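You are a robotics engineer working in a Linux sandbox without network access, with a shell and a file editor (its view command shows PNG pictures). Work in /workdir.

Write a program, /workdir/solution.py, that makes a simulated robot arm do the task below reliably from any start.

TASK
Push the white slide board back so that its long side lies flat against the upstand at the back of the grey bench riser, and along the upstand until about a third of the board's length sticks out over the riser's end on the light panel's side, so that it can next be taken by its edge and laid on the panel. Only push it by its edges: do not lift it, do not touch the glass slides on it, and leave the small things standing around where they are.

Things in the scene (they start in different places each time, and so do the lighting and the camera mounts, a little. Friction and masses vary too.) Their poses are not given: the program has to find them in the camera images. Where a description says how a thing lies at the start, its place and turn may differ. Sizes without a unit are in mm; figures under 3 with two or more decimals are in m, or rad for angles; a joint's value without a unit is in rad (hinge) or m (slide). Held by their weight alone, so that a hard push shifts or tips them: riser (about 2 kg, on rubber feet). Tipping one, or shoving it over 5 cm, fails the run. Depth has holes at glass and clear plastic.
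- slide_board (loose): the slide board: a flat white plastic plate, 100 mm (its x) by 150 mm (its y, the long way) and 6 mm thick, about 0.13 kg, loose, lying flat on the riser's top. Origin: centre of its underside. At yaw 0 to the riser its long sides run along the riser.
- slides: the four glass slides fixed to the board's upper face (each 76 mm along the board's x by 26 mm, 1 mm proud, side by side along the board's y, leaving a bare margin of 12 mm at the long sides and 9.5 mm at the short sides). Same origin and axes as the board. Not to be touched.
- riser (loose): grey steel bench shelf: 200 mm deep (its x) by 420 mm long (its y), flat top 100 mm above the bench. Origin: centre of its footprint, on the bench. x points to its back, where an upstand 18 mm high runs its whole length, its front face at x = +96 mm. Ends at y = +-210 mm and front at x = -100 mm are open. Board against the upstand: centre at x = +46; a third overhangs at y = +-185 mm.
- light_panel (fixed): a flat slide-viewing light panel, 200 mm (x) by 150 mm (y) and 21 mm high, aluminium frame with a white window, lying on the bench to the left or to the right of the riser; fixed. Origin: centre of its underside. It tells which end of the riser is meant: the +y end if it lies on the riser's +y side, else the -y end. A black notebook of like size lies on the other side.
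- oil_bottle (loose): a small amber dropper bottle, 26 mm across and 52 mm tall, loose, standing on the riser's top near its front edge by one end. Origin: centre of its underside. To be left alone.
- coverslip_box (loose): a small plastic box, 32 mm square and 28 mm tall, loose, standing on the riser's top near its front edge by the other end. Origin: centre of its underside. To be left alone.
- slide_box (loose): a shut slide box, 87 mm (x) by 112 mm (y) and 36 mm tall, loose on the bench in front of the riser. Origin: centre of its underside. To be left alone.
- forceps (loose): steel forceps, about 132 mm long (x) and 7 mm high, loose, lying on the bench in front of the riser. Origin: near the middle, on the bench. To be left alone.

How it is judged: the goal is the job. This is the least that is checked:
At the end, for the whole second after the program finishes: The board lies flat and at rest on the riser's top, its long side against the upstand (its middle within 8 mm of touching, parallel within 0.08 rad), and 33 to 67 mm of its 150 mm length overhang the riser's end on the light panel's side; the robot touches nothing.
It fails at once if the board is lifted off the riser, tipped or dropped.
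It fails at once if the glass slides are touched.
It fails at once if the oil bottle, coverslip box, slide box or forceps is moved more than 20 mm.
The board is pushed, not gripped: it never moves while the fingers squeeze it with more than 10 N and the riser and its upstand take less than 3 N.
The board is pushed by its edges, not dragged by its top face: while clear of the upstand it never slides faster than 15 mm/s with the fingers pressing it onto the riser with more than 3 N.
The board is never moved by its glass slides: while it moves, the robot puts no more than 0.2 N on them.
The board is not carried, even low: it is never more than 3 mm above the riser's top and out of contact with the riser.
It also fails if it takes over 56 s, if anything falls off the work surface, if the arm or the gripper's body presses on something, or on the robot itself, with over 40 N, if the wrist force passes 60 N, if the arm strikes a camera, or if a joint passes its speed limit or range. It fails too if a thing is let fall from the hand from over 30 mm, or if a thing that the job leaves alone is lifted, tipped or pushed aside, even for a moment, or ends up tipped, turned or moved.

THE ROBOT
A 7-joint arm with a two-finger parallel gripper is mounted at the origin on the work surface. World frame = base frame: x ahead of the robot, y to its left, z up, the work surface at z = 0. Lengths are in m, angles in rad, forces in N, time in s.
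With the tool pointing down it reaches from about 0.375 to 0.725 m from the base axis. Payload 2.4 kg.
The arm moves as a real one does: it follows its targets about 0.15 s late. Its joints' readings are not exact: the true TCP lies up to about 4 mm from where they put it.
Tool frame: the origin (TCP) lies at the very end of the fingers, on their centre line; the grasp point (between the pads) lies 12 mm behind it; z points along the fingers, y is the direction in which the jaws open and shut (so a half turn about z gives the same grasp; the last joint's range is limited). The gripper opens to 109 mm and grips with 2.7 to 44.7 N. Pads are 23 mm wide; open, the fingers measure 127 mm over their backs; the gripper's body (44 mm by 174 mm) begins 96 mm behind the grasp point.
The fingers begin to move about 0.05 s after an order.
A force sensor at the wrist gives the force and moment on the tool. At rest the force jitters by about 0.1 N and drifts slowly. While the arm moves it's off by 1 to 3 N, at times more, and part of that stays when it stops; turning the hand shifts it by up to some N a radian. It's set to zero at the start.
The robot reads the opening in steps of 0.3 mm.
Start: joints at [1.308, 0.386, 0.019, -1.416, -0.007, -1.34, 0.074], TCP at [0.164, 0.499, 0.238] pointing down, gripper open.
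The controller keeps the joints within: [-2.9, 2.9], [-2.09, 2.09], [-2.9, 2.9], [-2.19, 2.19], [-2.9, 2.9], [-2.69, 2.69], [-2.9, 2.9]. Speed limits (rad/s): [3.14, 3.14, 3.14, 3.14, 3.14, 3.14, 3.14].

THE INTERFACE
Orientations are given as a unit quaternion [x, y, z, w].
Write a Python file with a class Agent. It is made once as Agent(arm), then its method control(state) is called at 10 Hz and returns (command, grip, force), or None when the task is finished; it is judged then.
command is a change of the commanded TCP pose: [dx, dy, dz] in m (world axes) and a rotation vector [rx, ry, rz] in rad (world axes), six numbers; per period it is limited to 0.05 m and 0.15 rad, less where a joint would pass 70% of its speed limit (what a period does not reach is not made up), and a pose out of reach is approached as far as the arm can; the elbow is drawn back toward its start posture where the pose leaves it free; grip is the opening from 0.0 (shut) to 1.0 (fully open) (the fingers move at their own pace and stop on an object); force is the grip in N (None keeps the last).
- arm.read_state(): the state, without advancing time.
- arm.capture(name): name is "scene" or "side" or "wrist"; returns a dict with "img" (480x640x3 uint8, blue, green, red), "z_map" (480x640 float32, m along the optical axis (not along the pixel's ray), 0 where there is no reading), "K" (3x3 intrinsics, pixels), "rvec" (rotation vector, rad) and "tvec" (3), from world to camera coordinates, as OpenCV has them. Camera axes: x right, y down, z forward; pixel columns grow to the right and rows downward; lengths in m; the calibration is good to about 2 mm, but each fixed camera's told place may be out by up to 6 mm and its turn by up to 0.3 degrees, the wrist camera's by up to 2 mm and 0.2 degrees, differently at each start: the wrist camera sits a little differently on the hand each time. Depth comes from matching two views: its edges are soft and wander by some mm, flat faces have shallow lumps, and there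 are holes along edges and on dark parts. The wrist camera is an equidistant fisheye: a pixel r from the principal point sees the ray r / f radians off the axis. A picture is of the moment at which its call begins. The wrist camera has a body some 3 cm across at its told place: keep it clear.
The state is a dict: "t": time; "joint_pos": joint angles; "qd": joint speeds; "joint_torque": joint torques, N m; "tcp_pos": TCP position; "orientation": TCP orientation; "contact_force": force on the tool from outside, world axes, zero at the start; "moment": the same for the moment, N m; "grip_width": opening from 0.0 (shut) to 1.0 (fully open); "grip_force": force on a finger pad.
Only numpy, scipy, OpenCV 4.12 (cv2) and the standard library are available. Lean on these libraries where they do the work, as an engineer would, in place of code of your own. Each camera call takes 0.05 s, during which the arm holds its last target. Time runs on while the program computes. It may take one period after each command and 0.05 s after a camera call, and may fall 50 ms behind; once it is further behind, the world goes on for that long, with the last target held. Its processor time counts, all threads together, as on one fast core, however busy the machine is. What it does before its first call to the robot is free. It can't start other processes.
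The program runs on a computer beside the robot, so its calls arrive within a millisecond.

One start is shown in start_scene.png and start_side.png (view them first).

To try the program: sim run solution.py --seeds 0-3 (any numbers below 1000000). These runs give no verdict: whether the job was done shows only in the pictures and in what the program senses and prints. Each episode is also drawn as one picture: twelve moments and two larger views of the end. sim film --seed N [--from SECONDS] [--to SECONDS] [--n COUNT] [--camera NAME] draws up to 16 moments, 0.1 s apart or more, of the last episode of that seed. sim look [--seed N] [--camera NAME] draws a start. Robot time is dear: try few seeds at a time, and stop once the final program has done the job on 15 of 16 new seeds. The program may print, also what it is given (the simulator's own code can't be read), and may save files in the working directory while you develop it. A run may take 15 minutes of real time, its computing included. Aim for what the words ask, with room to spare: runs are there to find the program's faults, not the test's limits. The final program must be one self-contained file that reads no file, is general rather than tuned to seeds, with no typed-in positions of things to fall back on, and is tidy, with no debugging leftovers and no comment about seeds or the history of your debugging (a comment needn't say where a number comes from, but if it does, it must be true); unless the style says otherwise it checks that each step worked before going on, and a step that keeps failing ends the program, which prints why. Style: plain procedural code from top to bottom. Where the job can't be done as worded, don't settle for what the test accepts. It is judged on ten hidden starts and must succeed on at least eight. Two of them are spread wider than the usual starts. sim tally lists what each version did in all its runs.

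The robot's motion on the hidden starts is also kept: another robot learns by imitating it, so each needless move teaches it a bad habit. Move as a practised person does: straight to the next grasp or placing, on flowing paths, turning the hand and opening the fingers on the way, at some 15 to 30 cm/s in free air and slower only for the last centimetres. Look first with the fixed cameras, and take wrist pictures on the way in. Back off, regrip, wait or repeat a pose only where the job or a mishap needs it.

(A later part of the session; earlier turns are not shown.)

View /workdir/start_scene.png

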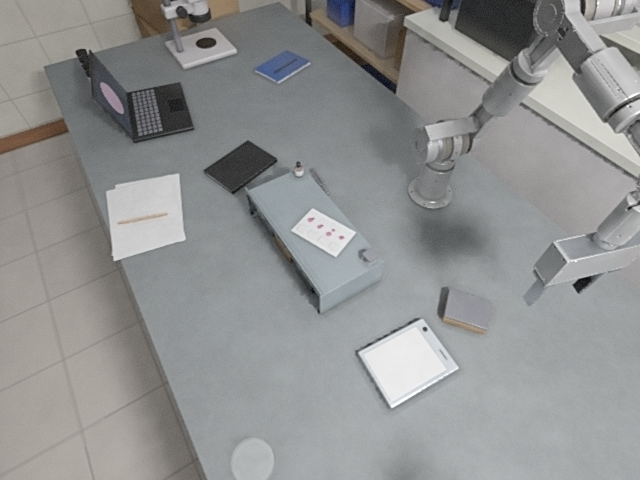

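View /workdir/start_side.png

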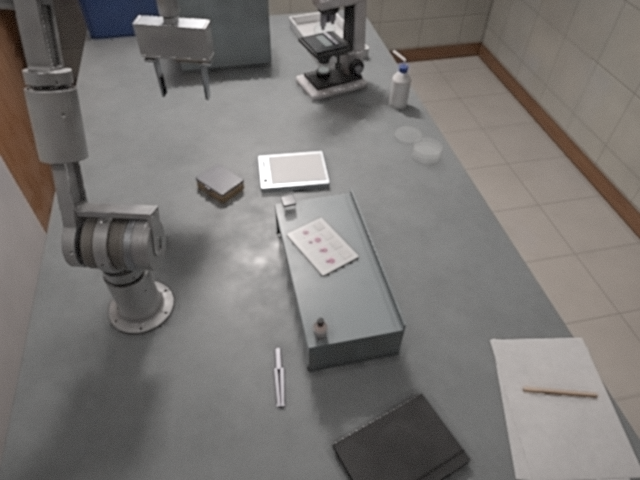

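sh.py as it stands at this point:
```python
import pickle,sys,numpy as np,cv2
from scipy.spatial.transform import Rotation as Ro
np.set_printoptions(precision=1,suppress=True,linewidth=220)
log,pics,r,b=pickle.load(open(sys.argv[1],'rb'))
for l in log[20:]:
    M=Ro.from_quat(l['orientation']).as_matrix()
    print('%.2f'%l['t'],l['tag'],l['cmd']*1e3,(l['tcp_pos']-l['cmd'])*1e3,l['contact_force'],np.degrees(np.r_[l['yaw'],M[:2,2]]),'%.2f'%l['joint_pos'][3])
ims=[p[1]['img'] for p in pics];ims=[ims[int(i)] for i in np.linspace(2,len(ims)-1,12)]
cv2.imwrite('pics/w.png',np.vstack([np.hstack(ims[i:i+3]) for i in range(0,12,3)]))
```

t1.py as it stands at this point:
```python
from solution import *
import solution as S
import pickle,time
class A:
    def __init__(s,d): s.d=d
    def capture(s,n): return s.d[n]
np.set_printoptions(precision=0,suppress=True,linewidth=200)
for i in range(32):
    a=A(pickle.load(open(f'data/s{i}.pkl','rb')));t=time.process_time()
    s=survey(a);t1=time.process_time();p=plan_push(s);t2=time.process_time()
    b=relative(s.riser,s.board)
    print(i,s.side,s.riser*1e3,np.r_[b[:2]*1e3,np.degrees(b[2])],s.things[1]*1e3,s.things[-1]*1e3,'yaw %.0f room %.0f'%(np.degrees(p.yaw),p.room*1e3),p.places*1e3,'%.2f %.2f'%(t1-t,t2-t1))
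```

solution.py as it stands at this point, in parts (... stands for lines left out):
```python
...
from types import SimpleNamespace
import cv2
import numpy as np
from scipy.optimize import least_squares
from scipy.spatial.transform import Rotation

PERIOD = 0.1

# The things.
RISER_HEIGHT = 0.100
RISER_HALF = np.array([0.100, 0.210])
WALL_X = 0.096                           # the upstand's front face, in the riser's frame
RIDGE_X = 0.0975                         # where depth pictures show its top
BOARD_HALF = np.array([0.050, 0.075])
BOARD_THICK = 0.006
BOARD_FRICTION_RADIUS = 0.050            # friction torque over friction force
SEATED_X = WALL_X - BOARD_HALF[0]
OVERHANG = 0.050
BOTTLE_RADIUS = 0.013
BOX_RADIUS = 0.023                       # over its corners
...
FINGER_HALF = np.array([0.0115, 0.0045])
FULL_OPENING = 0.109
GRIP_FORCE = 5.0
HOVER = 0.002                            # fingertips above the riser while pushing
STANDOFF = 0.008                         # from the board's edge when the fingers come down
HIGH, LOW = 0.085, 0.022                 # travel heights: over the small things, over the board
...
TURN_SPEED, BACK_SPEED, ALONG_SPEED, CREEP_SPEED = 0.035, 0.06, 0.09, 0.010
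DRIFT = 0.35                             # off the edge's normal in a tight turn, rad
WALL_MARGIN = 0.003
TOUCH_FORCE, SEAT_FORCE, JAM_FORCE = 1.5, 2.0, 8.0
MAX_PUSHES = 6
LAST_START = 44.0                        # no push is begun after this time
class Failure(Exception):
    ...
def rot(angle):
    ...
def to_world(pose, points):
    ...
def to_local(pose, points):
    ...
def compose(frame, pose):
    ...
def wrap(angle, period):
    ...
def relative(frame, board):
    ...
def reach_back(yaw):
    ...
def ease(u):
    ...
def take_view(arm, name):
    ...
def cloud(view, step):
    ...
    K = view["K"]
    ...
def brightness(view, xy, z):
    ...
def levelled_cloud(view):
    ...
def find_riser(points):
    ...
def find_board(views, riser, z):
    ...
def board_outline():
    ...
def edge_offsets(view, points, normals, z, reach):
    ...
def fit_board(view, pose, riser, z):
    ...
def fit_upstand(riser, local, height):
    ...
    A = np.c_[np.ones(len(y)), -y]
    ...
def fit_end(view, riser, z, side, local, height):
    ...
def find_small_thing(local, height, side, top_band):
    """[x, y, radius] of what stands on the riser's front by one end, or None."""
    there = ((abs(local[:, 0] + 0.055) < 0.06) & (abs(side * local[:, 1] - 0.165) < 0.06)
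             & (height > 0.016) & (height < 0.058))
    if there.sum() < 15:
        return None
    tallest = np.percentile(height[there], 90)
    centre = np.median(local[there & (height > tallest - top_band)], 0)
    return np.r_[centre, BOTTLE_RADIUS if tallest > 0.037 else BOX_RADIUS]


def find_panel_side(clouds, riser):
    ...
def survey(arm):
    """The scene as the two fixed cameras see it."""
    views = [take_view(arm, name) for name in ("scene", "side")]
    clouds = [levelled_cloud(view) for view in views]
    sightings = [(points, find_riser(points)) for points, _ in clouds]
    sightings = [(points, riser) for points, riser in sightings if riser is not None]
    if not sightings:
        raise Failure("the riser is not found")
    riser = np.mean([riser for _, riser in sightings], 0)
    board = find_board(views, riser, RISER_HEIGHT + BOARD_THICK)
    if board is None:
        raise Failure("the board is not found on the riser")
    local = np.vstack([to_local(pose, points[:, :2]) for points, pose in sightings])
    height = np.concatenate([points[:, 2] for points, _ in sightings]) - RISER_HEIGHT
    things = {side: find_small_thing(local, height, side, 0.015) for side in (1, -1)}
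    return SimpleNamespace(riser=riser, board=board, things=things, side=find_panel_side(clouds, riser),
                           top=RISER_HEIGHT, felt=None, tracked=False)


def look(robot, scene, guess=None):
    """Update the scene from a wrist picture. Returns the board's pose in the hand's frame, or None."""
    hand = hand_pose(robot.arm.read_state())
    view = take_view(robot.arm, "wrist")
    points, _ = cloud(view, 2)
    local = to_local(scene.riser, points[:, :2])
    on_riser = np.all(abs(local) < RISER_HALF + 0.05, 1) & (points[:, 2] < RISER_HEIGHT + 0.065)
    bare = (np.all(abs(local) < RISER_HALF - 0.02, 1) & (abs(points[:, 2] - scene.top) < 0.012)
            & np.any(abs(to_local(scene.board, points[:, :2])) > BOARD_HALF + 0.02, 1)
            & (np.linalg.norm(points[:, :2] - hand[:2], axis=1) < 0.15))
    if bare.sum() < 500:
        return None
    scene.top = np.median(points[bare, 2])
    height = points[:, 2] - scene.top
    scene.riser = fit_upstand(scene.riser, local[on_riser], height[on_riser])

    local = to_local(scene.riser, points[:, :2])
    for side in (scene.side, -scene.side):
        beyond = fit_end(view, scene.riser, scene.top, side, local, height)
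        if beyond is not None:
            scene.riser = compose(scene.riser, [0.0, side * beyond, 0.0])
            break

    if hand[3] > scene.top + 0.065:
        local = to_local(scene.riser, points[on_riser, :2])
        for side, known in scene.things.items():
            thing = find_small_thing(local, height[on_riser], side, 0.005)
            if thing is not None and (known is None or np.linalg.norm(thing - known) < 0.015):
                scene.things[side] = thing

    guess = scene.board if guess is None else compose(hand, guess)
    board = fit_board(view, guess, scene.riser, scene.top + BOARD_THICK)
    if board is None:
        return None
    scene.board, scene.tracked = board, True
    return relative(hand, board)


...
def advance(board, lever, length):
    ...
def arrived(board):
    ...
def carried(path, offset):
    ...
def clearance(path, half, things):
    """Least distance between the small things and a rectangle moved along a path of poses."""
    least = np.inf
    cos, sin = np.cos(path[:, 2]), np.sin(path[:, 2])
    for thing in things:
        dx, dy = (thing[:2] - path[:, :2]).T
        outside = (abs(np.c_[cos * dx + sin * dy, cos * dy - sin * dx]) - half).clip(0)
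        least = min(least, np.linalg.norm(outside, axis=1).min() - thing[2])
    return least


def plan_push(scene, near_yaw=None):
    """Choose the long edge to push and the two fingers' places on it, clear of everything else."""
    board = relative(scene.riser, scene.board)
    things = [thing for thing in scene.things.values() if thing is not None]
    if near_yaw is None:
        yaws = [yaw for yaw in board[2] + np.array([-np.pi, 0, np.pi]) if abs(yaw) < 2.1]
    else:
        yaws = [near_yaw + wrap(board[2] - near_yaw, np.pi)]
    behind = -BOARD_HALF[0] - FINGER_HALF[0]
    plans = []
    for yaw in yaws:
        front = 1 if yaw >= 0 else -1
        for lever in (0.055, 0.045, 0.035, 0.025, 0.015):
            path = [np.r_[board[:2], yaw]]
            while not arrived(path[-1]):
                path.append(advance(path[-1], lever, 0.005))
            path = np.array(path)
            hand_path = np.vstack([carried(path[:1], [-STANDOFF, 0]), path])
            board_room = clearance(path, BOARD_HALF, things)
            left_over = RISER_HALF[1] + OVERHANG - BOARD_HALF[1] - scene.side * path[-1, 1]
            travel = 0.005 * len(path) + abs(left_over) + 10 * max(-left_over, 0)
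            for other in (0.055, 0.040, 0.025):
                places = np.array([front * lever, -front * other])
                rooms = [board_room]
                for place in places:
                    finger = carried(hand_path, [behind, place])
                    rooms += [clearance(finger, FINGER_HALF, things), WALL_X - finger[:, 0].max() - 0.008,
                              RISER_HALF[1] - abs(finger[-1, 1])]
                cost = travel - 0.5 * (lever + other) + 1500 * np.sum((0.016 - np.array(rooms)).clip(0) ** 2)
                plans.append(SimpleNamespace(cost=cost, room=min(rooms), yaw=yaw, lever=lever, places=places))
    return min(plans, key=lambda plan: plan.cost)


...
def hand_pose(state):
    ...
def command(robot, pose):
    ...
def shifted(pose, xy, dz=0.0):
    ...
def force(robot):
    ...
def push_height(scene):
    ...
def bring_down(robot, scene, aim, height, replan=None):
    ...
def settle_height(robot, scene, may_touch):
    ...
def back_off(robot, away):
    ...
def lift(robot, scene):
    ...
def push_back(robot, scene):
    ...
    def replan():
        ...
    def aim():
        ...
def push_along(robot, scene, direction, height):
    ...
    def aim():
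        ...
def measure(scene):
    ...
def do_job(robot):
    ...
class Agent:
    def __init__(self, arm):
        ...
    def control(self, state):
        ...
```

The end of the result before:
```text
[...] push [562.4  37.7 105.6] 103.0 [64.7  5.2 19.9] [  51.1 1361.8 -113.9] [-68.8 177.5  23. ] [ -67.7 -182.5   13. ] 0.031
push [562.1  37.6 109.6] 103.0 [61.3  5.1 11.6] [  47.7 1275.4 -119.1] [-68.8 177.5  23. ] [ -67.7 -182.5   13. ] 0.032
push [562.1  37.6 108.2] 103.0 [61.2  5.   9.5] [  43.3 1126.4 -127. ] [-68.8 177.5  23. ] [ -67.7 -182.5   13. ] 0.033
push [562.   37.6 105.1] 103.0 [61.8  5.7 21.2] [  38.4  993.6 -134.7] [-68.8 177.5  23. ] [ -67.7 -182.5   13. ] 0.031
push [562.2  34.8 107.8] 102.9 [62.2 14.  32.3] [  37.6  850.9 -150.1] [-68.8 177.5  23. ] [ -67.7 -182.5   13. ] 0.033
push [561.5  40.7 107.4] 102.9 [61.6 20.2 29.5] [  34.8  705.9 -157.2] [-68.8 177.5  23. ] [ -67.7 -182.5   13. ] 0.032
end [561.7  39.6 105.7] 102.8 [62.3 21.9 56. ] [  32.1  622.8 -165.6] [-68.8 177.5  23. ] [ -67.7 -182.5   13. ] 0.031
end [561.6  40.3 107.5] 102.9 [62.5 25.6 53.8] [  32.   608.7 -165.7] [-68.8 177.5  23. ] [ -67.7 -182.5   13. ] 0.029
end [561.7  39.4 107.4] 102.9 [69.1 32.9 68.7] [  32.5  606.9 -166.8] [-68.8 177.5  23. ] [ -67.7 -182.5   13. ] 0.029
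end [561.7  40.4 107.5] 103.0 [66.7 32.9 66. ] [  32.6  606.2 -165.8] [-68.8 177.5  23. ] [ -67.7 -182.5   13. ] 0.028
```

```bash
cd /workdir; python3 - <<'E'
s=open('solution.py').read()
s=s.replace("RIDGE_X = 0.0975 ","RIDGE_X = 0.0968 ")
s=s.replace('''    """[x, y, radius] of what stands on the riser's front by one end, or None."""''','''    """What stands on the riser's front by one end, or None. Its support is the number of points on its top."""''')
s=s.replace('''    centre = np.median(local[there & (height > tallest - top_band)], 0)
    return np.r_[centre, BOTTLE_RADIUS if tallest > 0.037 else BOX_RADIUS]''','''    top = local[there & (height > tallest - top_band)]
    return SimpleNamespace(centre=np.median(top, 0), radius=BOTTLE_RADIUS if tallest > 0.040 else BOX_RADIUS,
                           support=len(top))''')
s=s.replace('''    things = {side: find_small_thing(local, height, side, 0.015) for side in (1, -1)}
''','''    things = {side: find_small_thing(local, height, side, 0.015) for side in (1, -1)}
    for thing in filter(None, things.values()):
        thing.support = 0                # any wrist picture of it is better
''')
s=s.replace('''            if thing is not None and (known is None or np.linalg.norm(thing - known) < 0.015):
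''','''            if thing and (not known or thing.support > known.support
                          and np.linalg.norm(thing.centre - known.centre) < 0.018):
''')
s=s.replace("(thing[:2] - path[:, :2]).T","(thing.centre - path[:, :2]).T").replace("min() - thing[2])","min() - thing.radius)")
s=s.replace("things = [thing for thing in scene.things.values() if thing is not None]","things = list(filter(None, scene.things.values()))")
open('solution.py','w').write(s)
E
cat > tail.py <<'E'

import pickle, sys
_look=look; _A=Agent; LOG=[]; G={}
def look(robot,scene,guess=None):
    r=_look(robot,scene,guess); G['scene']=scene; G['robot']=robot
    LOG.append(('look',robot.state['t'],None if r is None else r.copy(),scene.riser.copy(),scene.top,measure(scene),{k:v and (v.centre,v.radius) for k,v in scene.things.items()},scene.felt))
    return r
_tv=take_view; PICS=[]
def take_view(arm,name):
    st=arm.read_state(); v=_tv(arm,name); PICS.append((name,st,{k:v[k] for k in('img','z_map','K','rvec','tvec')})); return v
_cmd=command
def command(robot,pose):
    LOG.append(('cmd',robot.state,np.array(pose),sys._getframe(1).f_code.co_name,robot.grip))
    yield from _cmd(robot,pose)
_pp=plan_push
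def plan_push(scene,y=None):
    p=_pp(scene,y); LOG.append(('plan',p.yaw,p.places,p.room)); G.setdefault('id',(int(scene.riser[0]*1e3),int(scene.riser[1]*1e3))); G['plan']=p; return p
class Agent(_A):
    def control(self,state):
        r=_A.control(self,state)
        if r is None:
            n='logs/r%d_%d.pkl'%G.get('id',(0,0)); pickle.dump((LOG,PICS),open(n,'wb'))
            p=G['plan'];s=G['scene']; print(n,'yaw %.0f room %.0f'%(np.degrees(p.yaw),p.room*1e3),p.places*1e3,'side',s.side,'felt',s.felt,'lost looks',sum(l[0]=='look' and l[2] is None for l in LOG))
        return r
E
cat > go.sh <<'E'
cat solution.py tail.py > dev.py; sim run dev.py --seeds $1
E
cat > sh.py <<'E'
import pickle,sys,numpy as np
from solution import *
np.set_printoptions(precision=1,suppress=True,linewidth=220)
L,P=pickle.load(open(sys.argv[1],'rb'));t0=float(sys.argv[2]) if len(sys.argv)>2 else 0;t1=float(sys.argv[3]) if len(sys.argv)>3 else 99
r=[l for l in L if l[0]=='look'][-1][3];t=0
for l in L:
    if l[0]=='cmd': t=l[1]['t']
    if not t0<=t<=t1: continue
    if l[0]=='cmd':
        s=l[1];h=hand_pose(s);c=l[2]
        print('%.2f'%t,l[3][:9],np.r_[to_local(r,c[:2])*1e3,np.degrees(c[2]-r[2]),c[3]*1e3],np.r_[to_local(r,h[:2])*1e3,np.degrees(h[2]-r[2]),h[3]*1e3],'F',np.r_[s['contact_force'][:2]@rot(r[2]),s['contact_force'][2]],'%.2f'%s['grip_width'])
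    elif l[0]=='look': print('      look',l[2] if l[2] is None else l[2]*1e3,l[3]*1e3,'%.1f'%(l[4]*1e3),np.array(l[5])*1e3)
    else: print('     ',l[0],l[1],l[2]*1e3,l[3])
E
bash go.sh 3; python3 sh.py logs/r49*
```

```text
seed 3: ran (14.07 s, 0.12 s of it while the program computed)
  peaks (forces smoothed over 0.04 s; joint_speed as a share of its limit): {'wrist_N': 8.17, 'joint_speed': 0.17}
  printed:
    Done: gap 1.3 mm, turn 0.001 rad, overhang 50.0 mm
    logs/r490_29.pkl yaw 17 room 37 [ 55. -55.] side 1 felt -0.0013461084433411957 lost looks 0
seed 3 drawn, picture: /workdir/pics/film_35_3.png
1 run
      plan 0.2892036732051051 [ 55. -55.] 0.0360228020891073
0.00 bring_dow [-314.3  470.1   70.5  235.7] [-316.9  471.7   70.7  235.9] F [0. 0. 0.] 1.00
0.32 bring_dow [-306.6  465.6   69.7  234.9] [-316.9  471.7   70.7  235.9] F [-0.4  0.1 -0.2] 0.97
0.42 bring_dow [-294.7  458.1   68.4  233.7] [-315.7  471.4   70.7  235.9] F [-0.2  0.4 -0.5] 0.93
0.52 bring_dow [-279.2  447.6   66.7  232.1] [-310.8  468.4   70.4  236. ] F [-1.3 -0.4 -0.2] 0.93
0.62 bring_dow [-260.9  434.2   64.6  230.1] [-299.2  461.6   69.1  235.7] F [-0.7  0.1  0.6] 0.93
0.72 bring_dow [-240.6  417.7   62.2  227.9] [-284.5  452.1   67.5  234.7] F [-0.7  1.2 -0.3] 0.93
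0.82 bring_dow [-219.2  398.3   59.5  225.3] [-266.9  439.8   65.6  233.2] F [ 0.   1.1 -1.2] 0.93
0.92 bring_dow [-197.6  376.1   56.6  222.6] [-247.3  424.6   63.3  231.2] F [-0.3  1.3 -0.7] 0.93
1.02 bring_dow [-176.4  351.3   53.5  219.6] [-226.5  406.5   60.8  228.8] F [-0.   1.2 -0.4] 0.93
1.12 bring_dow [-156.4  324.3   50.3  216.6] [-205.   385.7   58.   226.2] F [ 1.   0.6 -1.3] 0.93
1.22 bring_dow [-138.1  295.5   46.9  213.4] [-183.7  362.1   55.   223.4] F [-0.4 -0.  -0.9] 0.93
1.32 bring_dow [-122.   265.5   43.5  210.2] [-163.2  336.1   51.8  220.4] F [-0.1  0.   0.2] 0.93
1.42 bring_dow [-108.3  234.9   40.2  207. ] [-144.2  308.1   48.5  217.3] F [ 0.9 -0.3  0. ] 0.93
1.52 bring_dow [-97.3 204.2  36.8 203.9] [-127.1  278.7   45.2  214.2] F [-0.6 -0.8 -1.1] 0.93
      look [ -64.2 -215.7 -432.6] [490.4  35.8  23.3] 103.3 [ 64.7 289.8 -93.9]
      plan 0.2898425506052842 [ 55. -55.] 0.0412825128207927
1.62 bring_dow [-91.4 175.5  33.6 200.8] [-112.1  247.9   41.7  211.1] F [-0.1 -0.   0.9] 0.93
1.77 bring_dow [-85.6 147.1  30.6 197.9] [-95.8 205.2  36.8 207.5] F [ 0.8 -1.6  0.8] 0.93
      look [ -19.9 -161.3 -316.8] [485.5  33.7  13.8] 103.6 [ 59.8 298.7 -92.3]
      plan 0.2986567955153756 [ 55. -55.] 0.037947510920990246
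1.87 bring_dow [-81.5 120.4  27.7 195.2] [-92.5 187.4  35.  204.5] F [-1.1  2.  -1.1] 0.93
2.02 bring_dow [-79.7  96.2  25.  192.7] [-84.2 147.9  30.5 201.4] F [ 0.3 -0.7  0.7] 0.93
      look [  15.8 -109.4 -212.8] [486.9  31.5  21.4] 103.7 [ 60.3 288.5 -90.8]
      plan 0.28848071004966647 [ 55. -55.] 0.0379989119550877
2.12 bring_dow [-78.6  74.3  22.5 190.5] [-82.3 131.1  28.9 198.8] F [-1.6  1.7  0.2] 0.93
2.27 bring_dow [-79.1  56.1  20.5 188.5] [-78.3  96.8  25.  196.1] F [ 1.3 -1.6  0.1] 0.93
      look [  41.6  -63.8 -120.7] [486.9  31.3  18.6] 103.7 [ 59.8 291.5 -91.4]
      plan 0.29148749963582254 [ 55. -55.] 0.037354598846506853
2.37 bring_dow [-79.6  41.   18.9 183.9] [-78.8  84.1  23.7 193.9] F [ 0.   2.7 -0.2] 0.93
2.52 bring_dow [-80.6  30.4  17.7 174.8] [-77.   57.5  20.6 191.5] F [-0.2 -1.9  0.5] 0.93
      look [ 57.2 -27.2 -50.2] [487.   31.   21.5] 103.5 [ 59.7 288.9 -91.3]
2.62 bring_dow [-81.2  23.7  17.  162.6] [-77.9  48.4  19.6 187.5] F [-0.  -0.2 -0.8] 0.93
2.77 bring_dow [-81.4  22.   16.8 149.1] [-79.7  31.3  17.8 179.5] F [ 0.2 -2.4  0. ] 0.93
      look [66.7 -4.1 -7. ] [487.   31.3  17.2] 103.3 [ 59.8 293.6 -91.9]
2.87 bring_dow [-81.3  21.7  16.8 135.2] [-79.7  26.   17.2 170.2] F [ 0.3 -0.8 -0.3] 0.93
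3.02 bring_dow [-81.3  21.7  16.8 122.5] [-80.3  21.7  16.7 154.6] F [ 0.  -0.8 -0.2] 0.93
3.12 bring_dow [-81.3  21.7  16.8 112.4] [-79.8  21.5  16.7 143.4] F [-0.7 -0.1 -0.2] 0.93
3.22 bring_dow [-81.3  21.7  16.8 106.4] [-79.8  21.3  16.7 131.3] F [ 0.  -1.2 -0.1] 0.93
3.32 bring_dow [-81.3  21.7  16.8 105.3] [-79.9  21.3  16.7 120.6] F [ 0.5 -1.  -0.3] 0.93
3.42 settle_he [-81.3  21.7  16.8 104.6] [-80.1  21.4  16.8 113.1] F [-0.2 -0.3 -0.5] 0.93
3.52 settle_he [-81.3  21.7  16.8 103.9] [-80.   21.7  16.8 109.6] F [ 0.  -0.3 -0.3] 0.93
3.62 settle_he [-81.3  21.7  16.8 103.2] [-80.   21.9  16.8 108. ] F [ 0.  -0.3 -0.5] 0.93
3.72 settle_he [-81.3  21.7  16.8 102.5] [-79.9  21.9  16.8 107. ] F [-0.1 -0.5 -0.2] 0.93
3.82 settle_he [-81.3  21.7  16.8 101.8] [-80.   21.9  16.8 106.2] F [ 0.3 -0.3 -0.1] 0.93
3.92 settle_he [-81.3  21.7  16.8 101.1] [-80.   21.9  16.8 105.5] F [ 0.1 -0.1 -0.2] 0.93
4.02 settle_he [-81.3  21.7  16.8 100.4] [-80.   21.8  16.8 104.7] F [ 0.3 -0.3 -0.3] 0.93
4.12 settle_he [-81.3  21.7  16.8  99.7] [-80.   21.8  16.8 104. ] F [ 0.  -0.4 -0.1] 0.93
4.22 settle_he [-81.3  21.7  16.8  99. ] [-80.   21.8  16.8 103.3] F [ 0.3 -0.3 -0.2] 0.93
4.32 settle_he [-81.3  21.7  16.8  98.3] [-80.   21.8  16.8 102.6] F [ 0.1 -0.4 -0.2] 0.93
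4.42 settle_he [-81.3  21.7  16.8 104. ] [-80.   21.8  16.8 102. ] F [-0.1 -0.5  2.2] 0.93
4.52 settle_he [-81.3  21.7  16.8 104.3] [-79.9  21.8  17.  101.9] F [-0.1 -0.2  6.8] 0.93
4.62 push_back [-79.4  22.3  16.8 104. ] [-80.4  21.5  17.1 102.6] F [ 0.4 -0.3 -0.3] 0.93
4.72 push_back [-76.7  23.1  16.8 104. ] [-82.3  21.3  16.9 104. ] F [-0.5 -0.1 -0.5] 0.93
4.82 push_back [-73.7  24.   16.8 104. ] [-80.1  21.9  16.9 105.2] F [-0.2  0.  -0.4] 0.93
4.92 push_back [-70.   27.4  15.2 104. ] [-77.   22.8  16.9 106.7] F [-0.2 -0.3 -0.6] 0.93
5.02 push_back [-65.3  31.3  13.3 104. ] [-73.7  23.9  16.7 107.3] F [ 0.3 -0.6 -0.5] 0.93
      look [61.5  0.2 -0.2] [487.   32.   17.2] 103.3 [ 56.2 273.9 -91.9]
5.12 push_back [-60.1  35.4  11.2 104. ] [-70.3  25.8  15.7 107.2] F [-0.  -0.9  0.1] 0.93
5.27 push_back [-54.8  39.3   9.2 104. ] [-64.8  29.5  13.6 106.9] F [-0.1 -0.9 -0.3] 0.93
5.37 push_back [-49.3  43.    7.1 104. ] [-60.6  32.9  12.  106.8] F [ 0.1 -0.6  0.4] 0.93
      look [61.5  0.1 -0.3] [487.   31.8  17.2] 103.4 [ 40.2 175.9 -86.6]
5.47 push_back [-43.7  46.4   5.1 104. ] [-55.7  36.7  10.1 106.8] F [-0.6 -0.3 -0.3] 0.93
5.62 push_back [-37.9  49.7   3.1 104. ] [-49.   41.5   7.6 106.7] F [-0.4 -0.6 -0. ] 0.93
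5.72 push_back [-32.4  52.5   1.3 104. ] [-44.5  44.5   5.9 106.7] F [-0.7  0.1  0.8] 0.93
      look [61.4  0.2  0.6] [486.8  31.6  18.5] 103.3 [ 22.6  70.4 -81.9]
5.82 push_back [-28.3  54.2   0.  104. ] [-39.1  47.7   4.  106.7] F [-0.1 -0.7 -0.3] 0.93
5.97 push_back [-25.2  54.2   0.  104. ] [-32.4  51.4   1.8 106.7] F [-0.4 -0.2  0.3] 0.93
6.07 push_back [-22.8  54.2   0.  104. ] [-28.8  53.4   0.7 106.6] F [-0.4 -1.   0.2] 0.93
      look [61.7 -0.   2. ] [486.8  32.4  17.8] 103.2 [  8.8   6.1 -79.2]
6.17 push_back [-21.   54.3   0.  103.9] [-25.7  55.3   0.2 106.6] F [-0.4 -0.8  0.3] 0.93
6.32 push_back [-19.7  54.3   0.  103.9] [-22.5  56.1   0.2 106.5] F [-0.6 -0.4  0.1] 0.93
6.42 push_back [-18.7  54.3   0.  103.9] [-20.9  56.1   0.2 106.5] F [-0.3 -0.3 -0.1] 0.93
6.52 push_back [-17.7  54.3   0.  103.9] [-19.4  55.9   0.2 106.5] F [-0.7 -0.4 -0. ] 0.93
6.62 push_back [-16.7  54.3   0.  103.9] [-18.1  55.3   0.3 106.4] F [-0.2 -0.   0.3] 0.93
6.72 push_back [-15.7  54.3   0.  103.9] [-16.9  54.8   0.2 106.4] F [-0.5 -0.1 -0. ] 0.93
6.82 push_back [-14.7  54.3   0.  103.9] [-16.6  54.7   0.1 106.4] F [-2.1  0.1  1.4] 0.93
6.92 back_off [-19.5  54.7   0.  104.6] [-16.5  54.7   0.1 106.3] F [-4.2  0.4  3.2] 0.93
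7.02 back_off [-21.5  54.7   0.  105.9] [-16.4  54.7   0.1 106.2] F [-6.2  0.4  5.4] 0.93
      look [61.6  0.1  0.5] [487.1  32.2  19.6] 103.3 [ -0.1  -0.2 -79.8]
7.12 bring_dow [-21.5  54.7   0.  109.3] [-16.5  54.7   0.1 106.3] F [-2.9 -0.2  1.5] 0.93
7.27 bring_dow [-21.5  54.7   0.  116.5] [-17.1  54.7   0.  107.9] F [ 0.1 -0.6 -0.6] 0.90
7.37 bring_dow [-21.2  54.3   0.  123.2] [-18.6  54.6   0.  110.5] F [ 0.2 -0.5 -0.5] 0.78
7.47 bring_dow [-17.8  49.4   0.  125.3] [-20.5  54.2   0.  115.3] F [ 0.3 -0.2 -0.3] 0.65
      look [65.7  1.  -0. ] [487.   32.2  18.4] 103.4 [ -0.2   0.1 -79.8]
7.57 bring_dow [-11.5  40.1   0.  125.3] [-20.5  53.8   0.  121.7] F [ 0.2 -0.4 -0.4] 0.51
7.72 bring_dow [ -3.4  27.3   0.  125.3] [-16.8  49.8   0.1 126.8] F [-0.3 -0.2 -0.6] 0.31
      look [57.2 11.5  0.3] [487.3  32.2  18.3] 103.4 [ -0.1   1.9 -79.7]
7.82 bring_dow [  5.3  12.4   0.  125.3] [-11.9  43.2   0.1 129. ] F [-0.5 -0.8  0.4] 0.18
7.97 bring_dow [ 13.7  -3.2   0.  125.3] [ -1.8  27.6  -0.1 129. ] F [-0.3 -0.5  0.1] 0.02
      look [42.3 37.3  1.3] [487.5  32.4  18.4] 103.3 [  0.1   0.7 -80.1]
8.07 bring_dow [ 20.8 -17.7   0.  125.3] [  3.1  17.4   0.  128.5] F [-0.3 -0.4 -0.4] 0.01
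8.22 bring_dow [ 26.1 -29.4   0.  124.3] [ 14.1  -2.5  -0.2 128.3] F [-0.8 -1.1 -0.6] 0.01
      look [26.7 67.8  4.7] [488.   32.1  16.8] 103.3 [  0.5   2.8 -79.8]
8.32 bring_dow [ 29.  -36.3  -0.1 119.5] [ 18.6 -13.1  -0.2 128. ] F [-0.1 -0.8  0. ] 0.01
8.47 bring_dow [ 29.5 -37.3  -0.1 113.1] [ 26.8 -28.   -0.1 126.7] F [ 0.2 -0.7  0.2] 0.01
      look [16.5 88.1  2.5] [488.6  31.5  17.6] 103.3 [  0.9   1.4 -79.3]
8.57 bring_dow [ 29.7 -37.4  -0.  107.2] [ 29.  -33.4  -0.1 123.4] F [ 0.7 -0.6 -0.3] 0.01
8.72 bring_dow [ 29.7 -37.4  -0.  104. ] [ 32.3 -36.6  -0.  117.6] F [ 0.2 -0.6 -0.3] 0.01
8.82 bring_dow [ 29.7 -37.4  -0.  103.9] [ 32.  -36.8   0.  112.8] F [ 0.  -0.5 -0.6] 0.01
8.92 settle_he [ 29.7 -37.4  -0.  103.9] [ 31.6 -36.9   0.1 108.9] F [ 0.  -0.7 -0.6] 0.01
9.02 settle_he [ 29.7 -37.4  -0.  103.9] [ 31.4 -37.    0.1 107.3] F [ 0.3 -0.5 -0.5] 0.01
9.12 settle_he [ 29.7 -37.4  -0.  103.9] [ 31.2 -37.1   0.1 106.7] F [ 0.3 -0.5 -0.4] 0.01
9.22 settle_he [ 29.7 -37.4  -0.  103.9] [ 31.1 -37.2   0.1 106.3] F [-0.2 -0.4 -0.3] 0.01
9.32 settle_he [ 29.7 -37.4  -0.  103.9] [ 30.9 -37.3   0.1 106. ] F [-0.2 -0.6 -0.3] 0.01
9.42 push_alon [ 29.7 -35.4  -0.  103.9] [ 30.8 -37.3   0.1 105.7] F [-0.3 -0.4 -0.3] 0.01
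9.52 push_alon [ 29.8 -32.4  -0.  103.9] [ 30.7 -37.2   0.  105.4] F [-0.  -0.7 -0.2] 0.01
9.62 push_alon [ 29.8 -28.4  -0.  103.9] [ 30.7 -36.2  -0.  105.2] F [-0.1 -0.6 -0.2] 0.01
9.72 push_alon [ 30.  -22.4  -0.  103.9] [ 30.8 -34.5  -0.1 105.6] F [ 0.1 -0.9 -0.2] 0.01
9.82 push_alon [ 30.1 -14.4  -0.  103.9] [ 31.  -30.8  -0.1 106. ] F [ 0.3 -0.6 -0.2] 0.01
      look [14.6 83.6  0.2] [488.7  31.7  18.4] 103.3 [  1.   -0.6 -76. ]
9.92 push_alon [ 30.3  -5.4   0.  104. ] [ 30.9 -25.5  -0.  106.2] F [ 0.1 -1.2 -0.4] 0.01
10.07 push_alon [ 30.5   3.6   0.  104. ] [ 30.7 -15.3  -0.  106.3] F [ 0.1 -0.2 -0.8] 0.01
10.17 push_alon [ 30.6  12.6   0.  104. ] [ 30.8  -9.3  -0.  106.3] F [-0.  -1.2 -0.4] 0.01
      look [14.8 83.6 -2.5] [488.6  31.8  19.4] 103.3 [  1.2  -4.1 -51.2]
10.27 push_alon [ 30.8  21.6   0.1 103.9] [ 30.4  -0.6   0.  106.2] F [ 0.6 -1.6  0.3] 0.01
10.42 push_alon [ 31.   30.6   0.1 103.9] [ 30.5  12.1   0.2 106.3] F [-0.7 -1.1 -1.1] 0.01
10.52 push_alon [ 31.1  39.6   0.1 103.9] [ 31.3  19.    0.2 106.9] F [-0.6 -0.7 -0.5] 0.01
      look [13.3 83.7  0.5] [488.3  32.2  18.6] 103.3 [  0.9   1.2 -24.9]
10.62 push_alon [ 31.3  48.6   0.  103.9] [ 32.1  26.    0.1 107.6] F [-0.4 -1.8 -1. ] 0.01
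10.77 push_alon [ 31.5  57.6   0.  103.9] [ 32.5  38.9   0.3 107.5] F [-0.4 -0.9 -0.4] 0.01
10.87 push_alon [ 31.6  66.6   0.  103.9] [ 32.7  45.5   0.1 107.2] F [-0.3 -1.  -0.2] 0.01
      look [12.3 83.7  0.5] [488.2  33.1  18.8] 103.3 [1.  1.  1.1]
10.97 push_alon [ 31.8  75.6   0.1 103.9] [ 32.9  52.9   0.1 106.9] F [-0.2 -1.2  0.1] 0.01
11.12 push_alon [ 32.   83.7   0.1 103.9] [ 33.   65.9   0.1 106.6] F [ 0.3 -0.6 -0.3] 0.01
11.22 push_alon [ 32.1  90.4   0.1 103.9] [ 33.   72.6   0.1 106.5] F [-0.5 -1.   0.5] 0.01
      look [11.9 83.7 -0.2] [488.1  32.6  18.4] 103.3 [ 1.1  1.3 28. ]
11.32 push_alon [ 32.2  95.6   0.  103.9] [ 33.2  79.2   0.1 106.5] F [-1.1 -1.1 -0.4] 0.01
11.47 push_alon [ 32.3  99.4   0.  103.9] [ 33.3  90.    0.2 106.4] F [-0.5 -0.7 -0.7] 0.01
11.57 push_alon [ 32.3 101.2   0.  103.9] [ 33.1  95.3   0.2 106.4] F [-0.4 -0.3 -0.4] 0.01
      look [11.8 83.7 -2.7] [488.   32.2  17.4] 103.3 [ 1.3  1.5 48.5]
11.67 push_alon [ 32.3 101.2  -0.  103.9] [ 33.2  99.2   0.2 106.4] F [ 0.2 -0.7 -0.7] 0.01
11.82 back_off [ 33.2  98.1  -0.  104.7] [ 33.2 101.1   0.1 106.4] F [-0.6 -1.1 -0.6] 0.01
11.92 back_off [ 33.2  96.1  -0.  105.9] [ 33.5 101.2   0.1 106.5] F [ 0.1 -0.7 -0.5] 0.01
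      look [10.7 84.2 -1.9] [488.   32.6  17.7] 103.3 [ 1.3  0.6 50. ]
12.02 lift [ 33.2  96.1  -0.  109.7] [ 34.2 100.8   0.1 106.8] F [ 0.  -0.4 -0.5] 0.01
12.17 lift [ 33.2  96.1  -0.  119.3] [ 34.9  97.3   0.  107.1] F [ 0.1 -0.6 -0.4] 0.01
12.27 lift [ 33.2  96.1  -0.  132.5] [ 34.8  95.1  -0.1 109.8] F [-0.2 -0.3 -0.5] 0.01
12.37 lift [ 33.2  96.1  -0.  146.8] [ 34.9  94.5  -0.1 117.6] F [-0.2 -0.5 -0.9] 0.01
12.47 lift [ 33.2  96.1  -0.  160. ] [ 35.   95.3  -0.  129.4] F [-0.3 -0.6 -0.9] 0.01
12.57 lift [ 33.2  96.1  -0.  169.6] [ 35.1  95.8   0.  142.9] F [ 0.4 -0.7 -0.2] 0.01
12.67 lift [ 33.2  96.1  -0.  173.3] [ 35.2  96.1   0.  156.1] F [ 0.2 -0.1  0.2] 0.01
```

View /workdir/pics/film_35_3.png

```bash
cd /workdir; python3 - <<'E'
import pickle,glob,numpy as np
from solution import *
L,P=pickle.load(open(glob.glob('logs/r49*')[0],'rb'))
for l in L[:3]:
    if l[0]=='cmd': print(l[1]['t'],l[1]['tcp_pos'],l[1]['joint_pos'])
E
```

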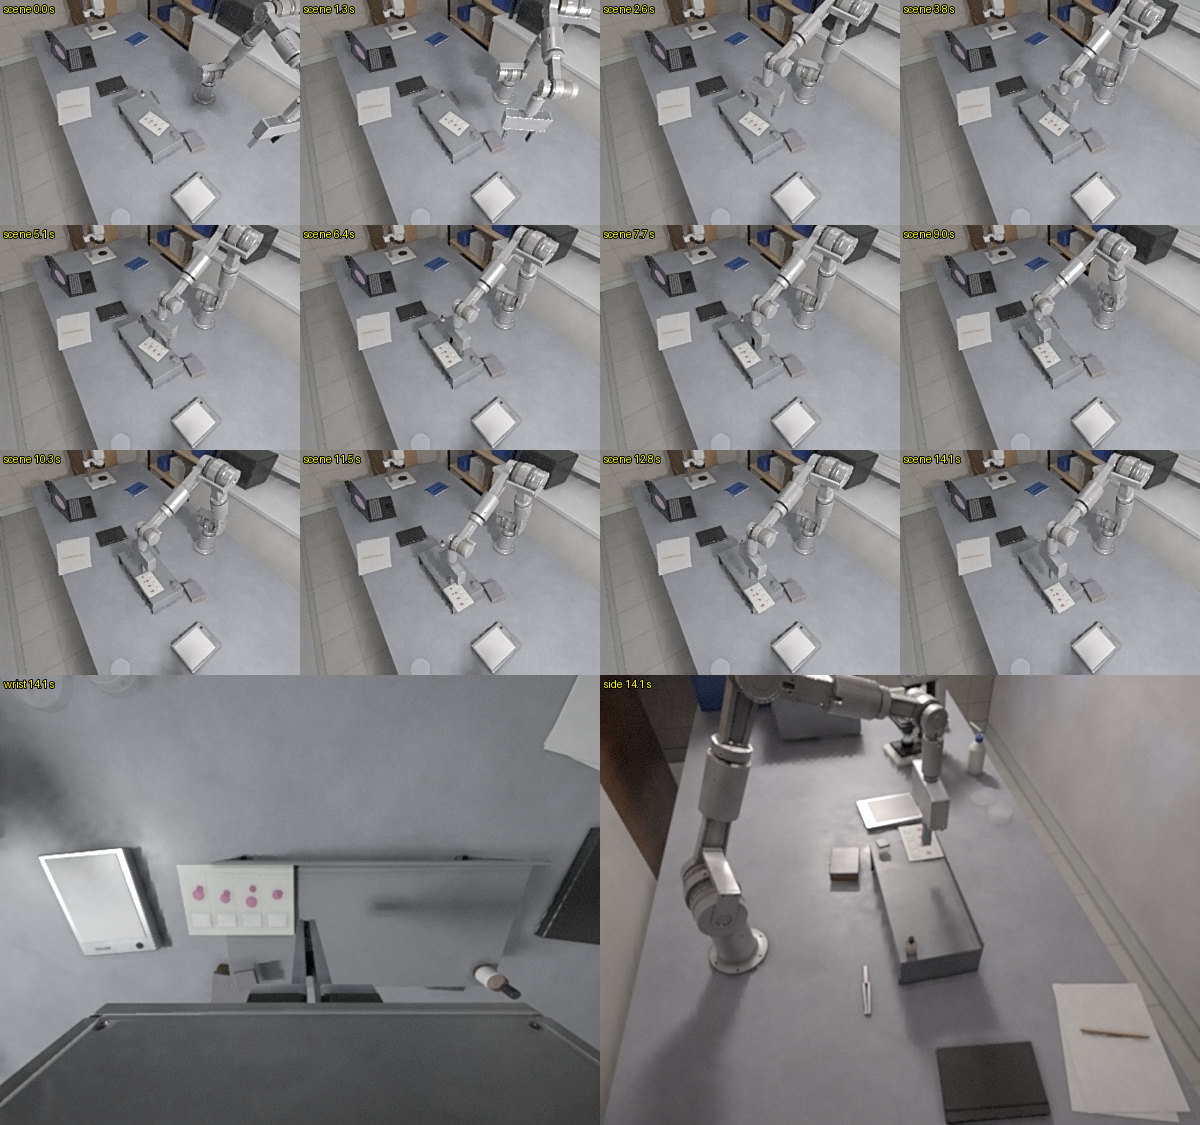

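```text
0.0 [0.16275875 0.49862797 0.23592467] [ 1.30611001  0.3882626   0.02190043 -1.41924771 -0.00469968 -1.33778146
  0.07537394]
0.3167 [0.16280404 0.4986349  0.23591927] [ 1.3061568   0.38826338  0.02174052 -1.4192747  -0.00467009 -1.3376559
  0.07536531]
```

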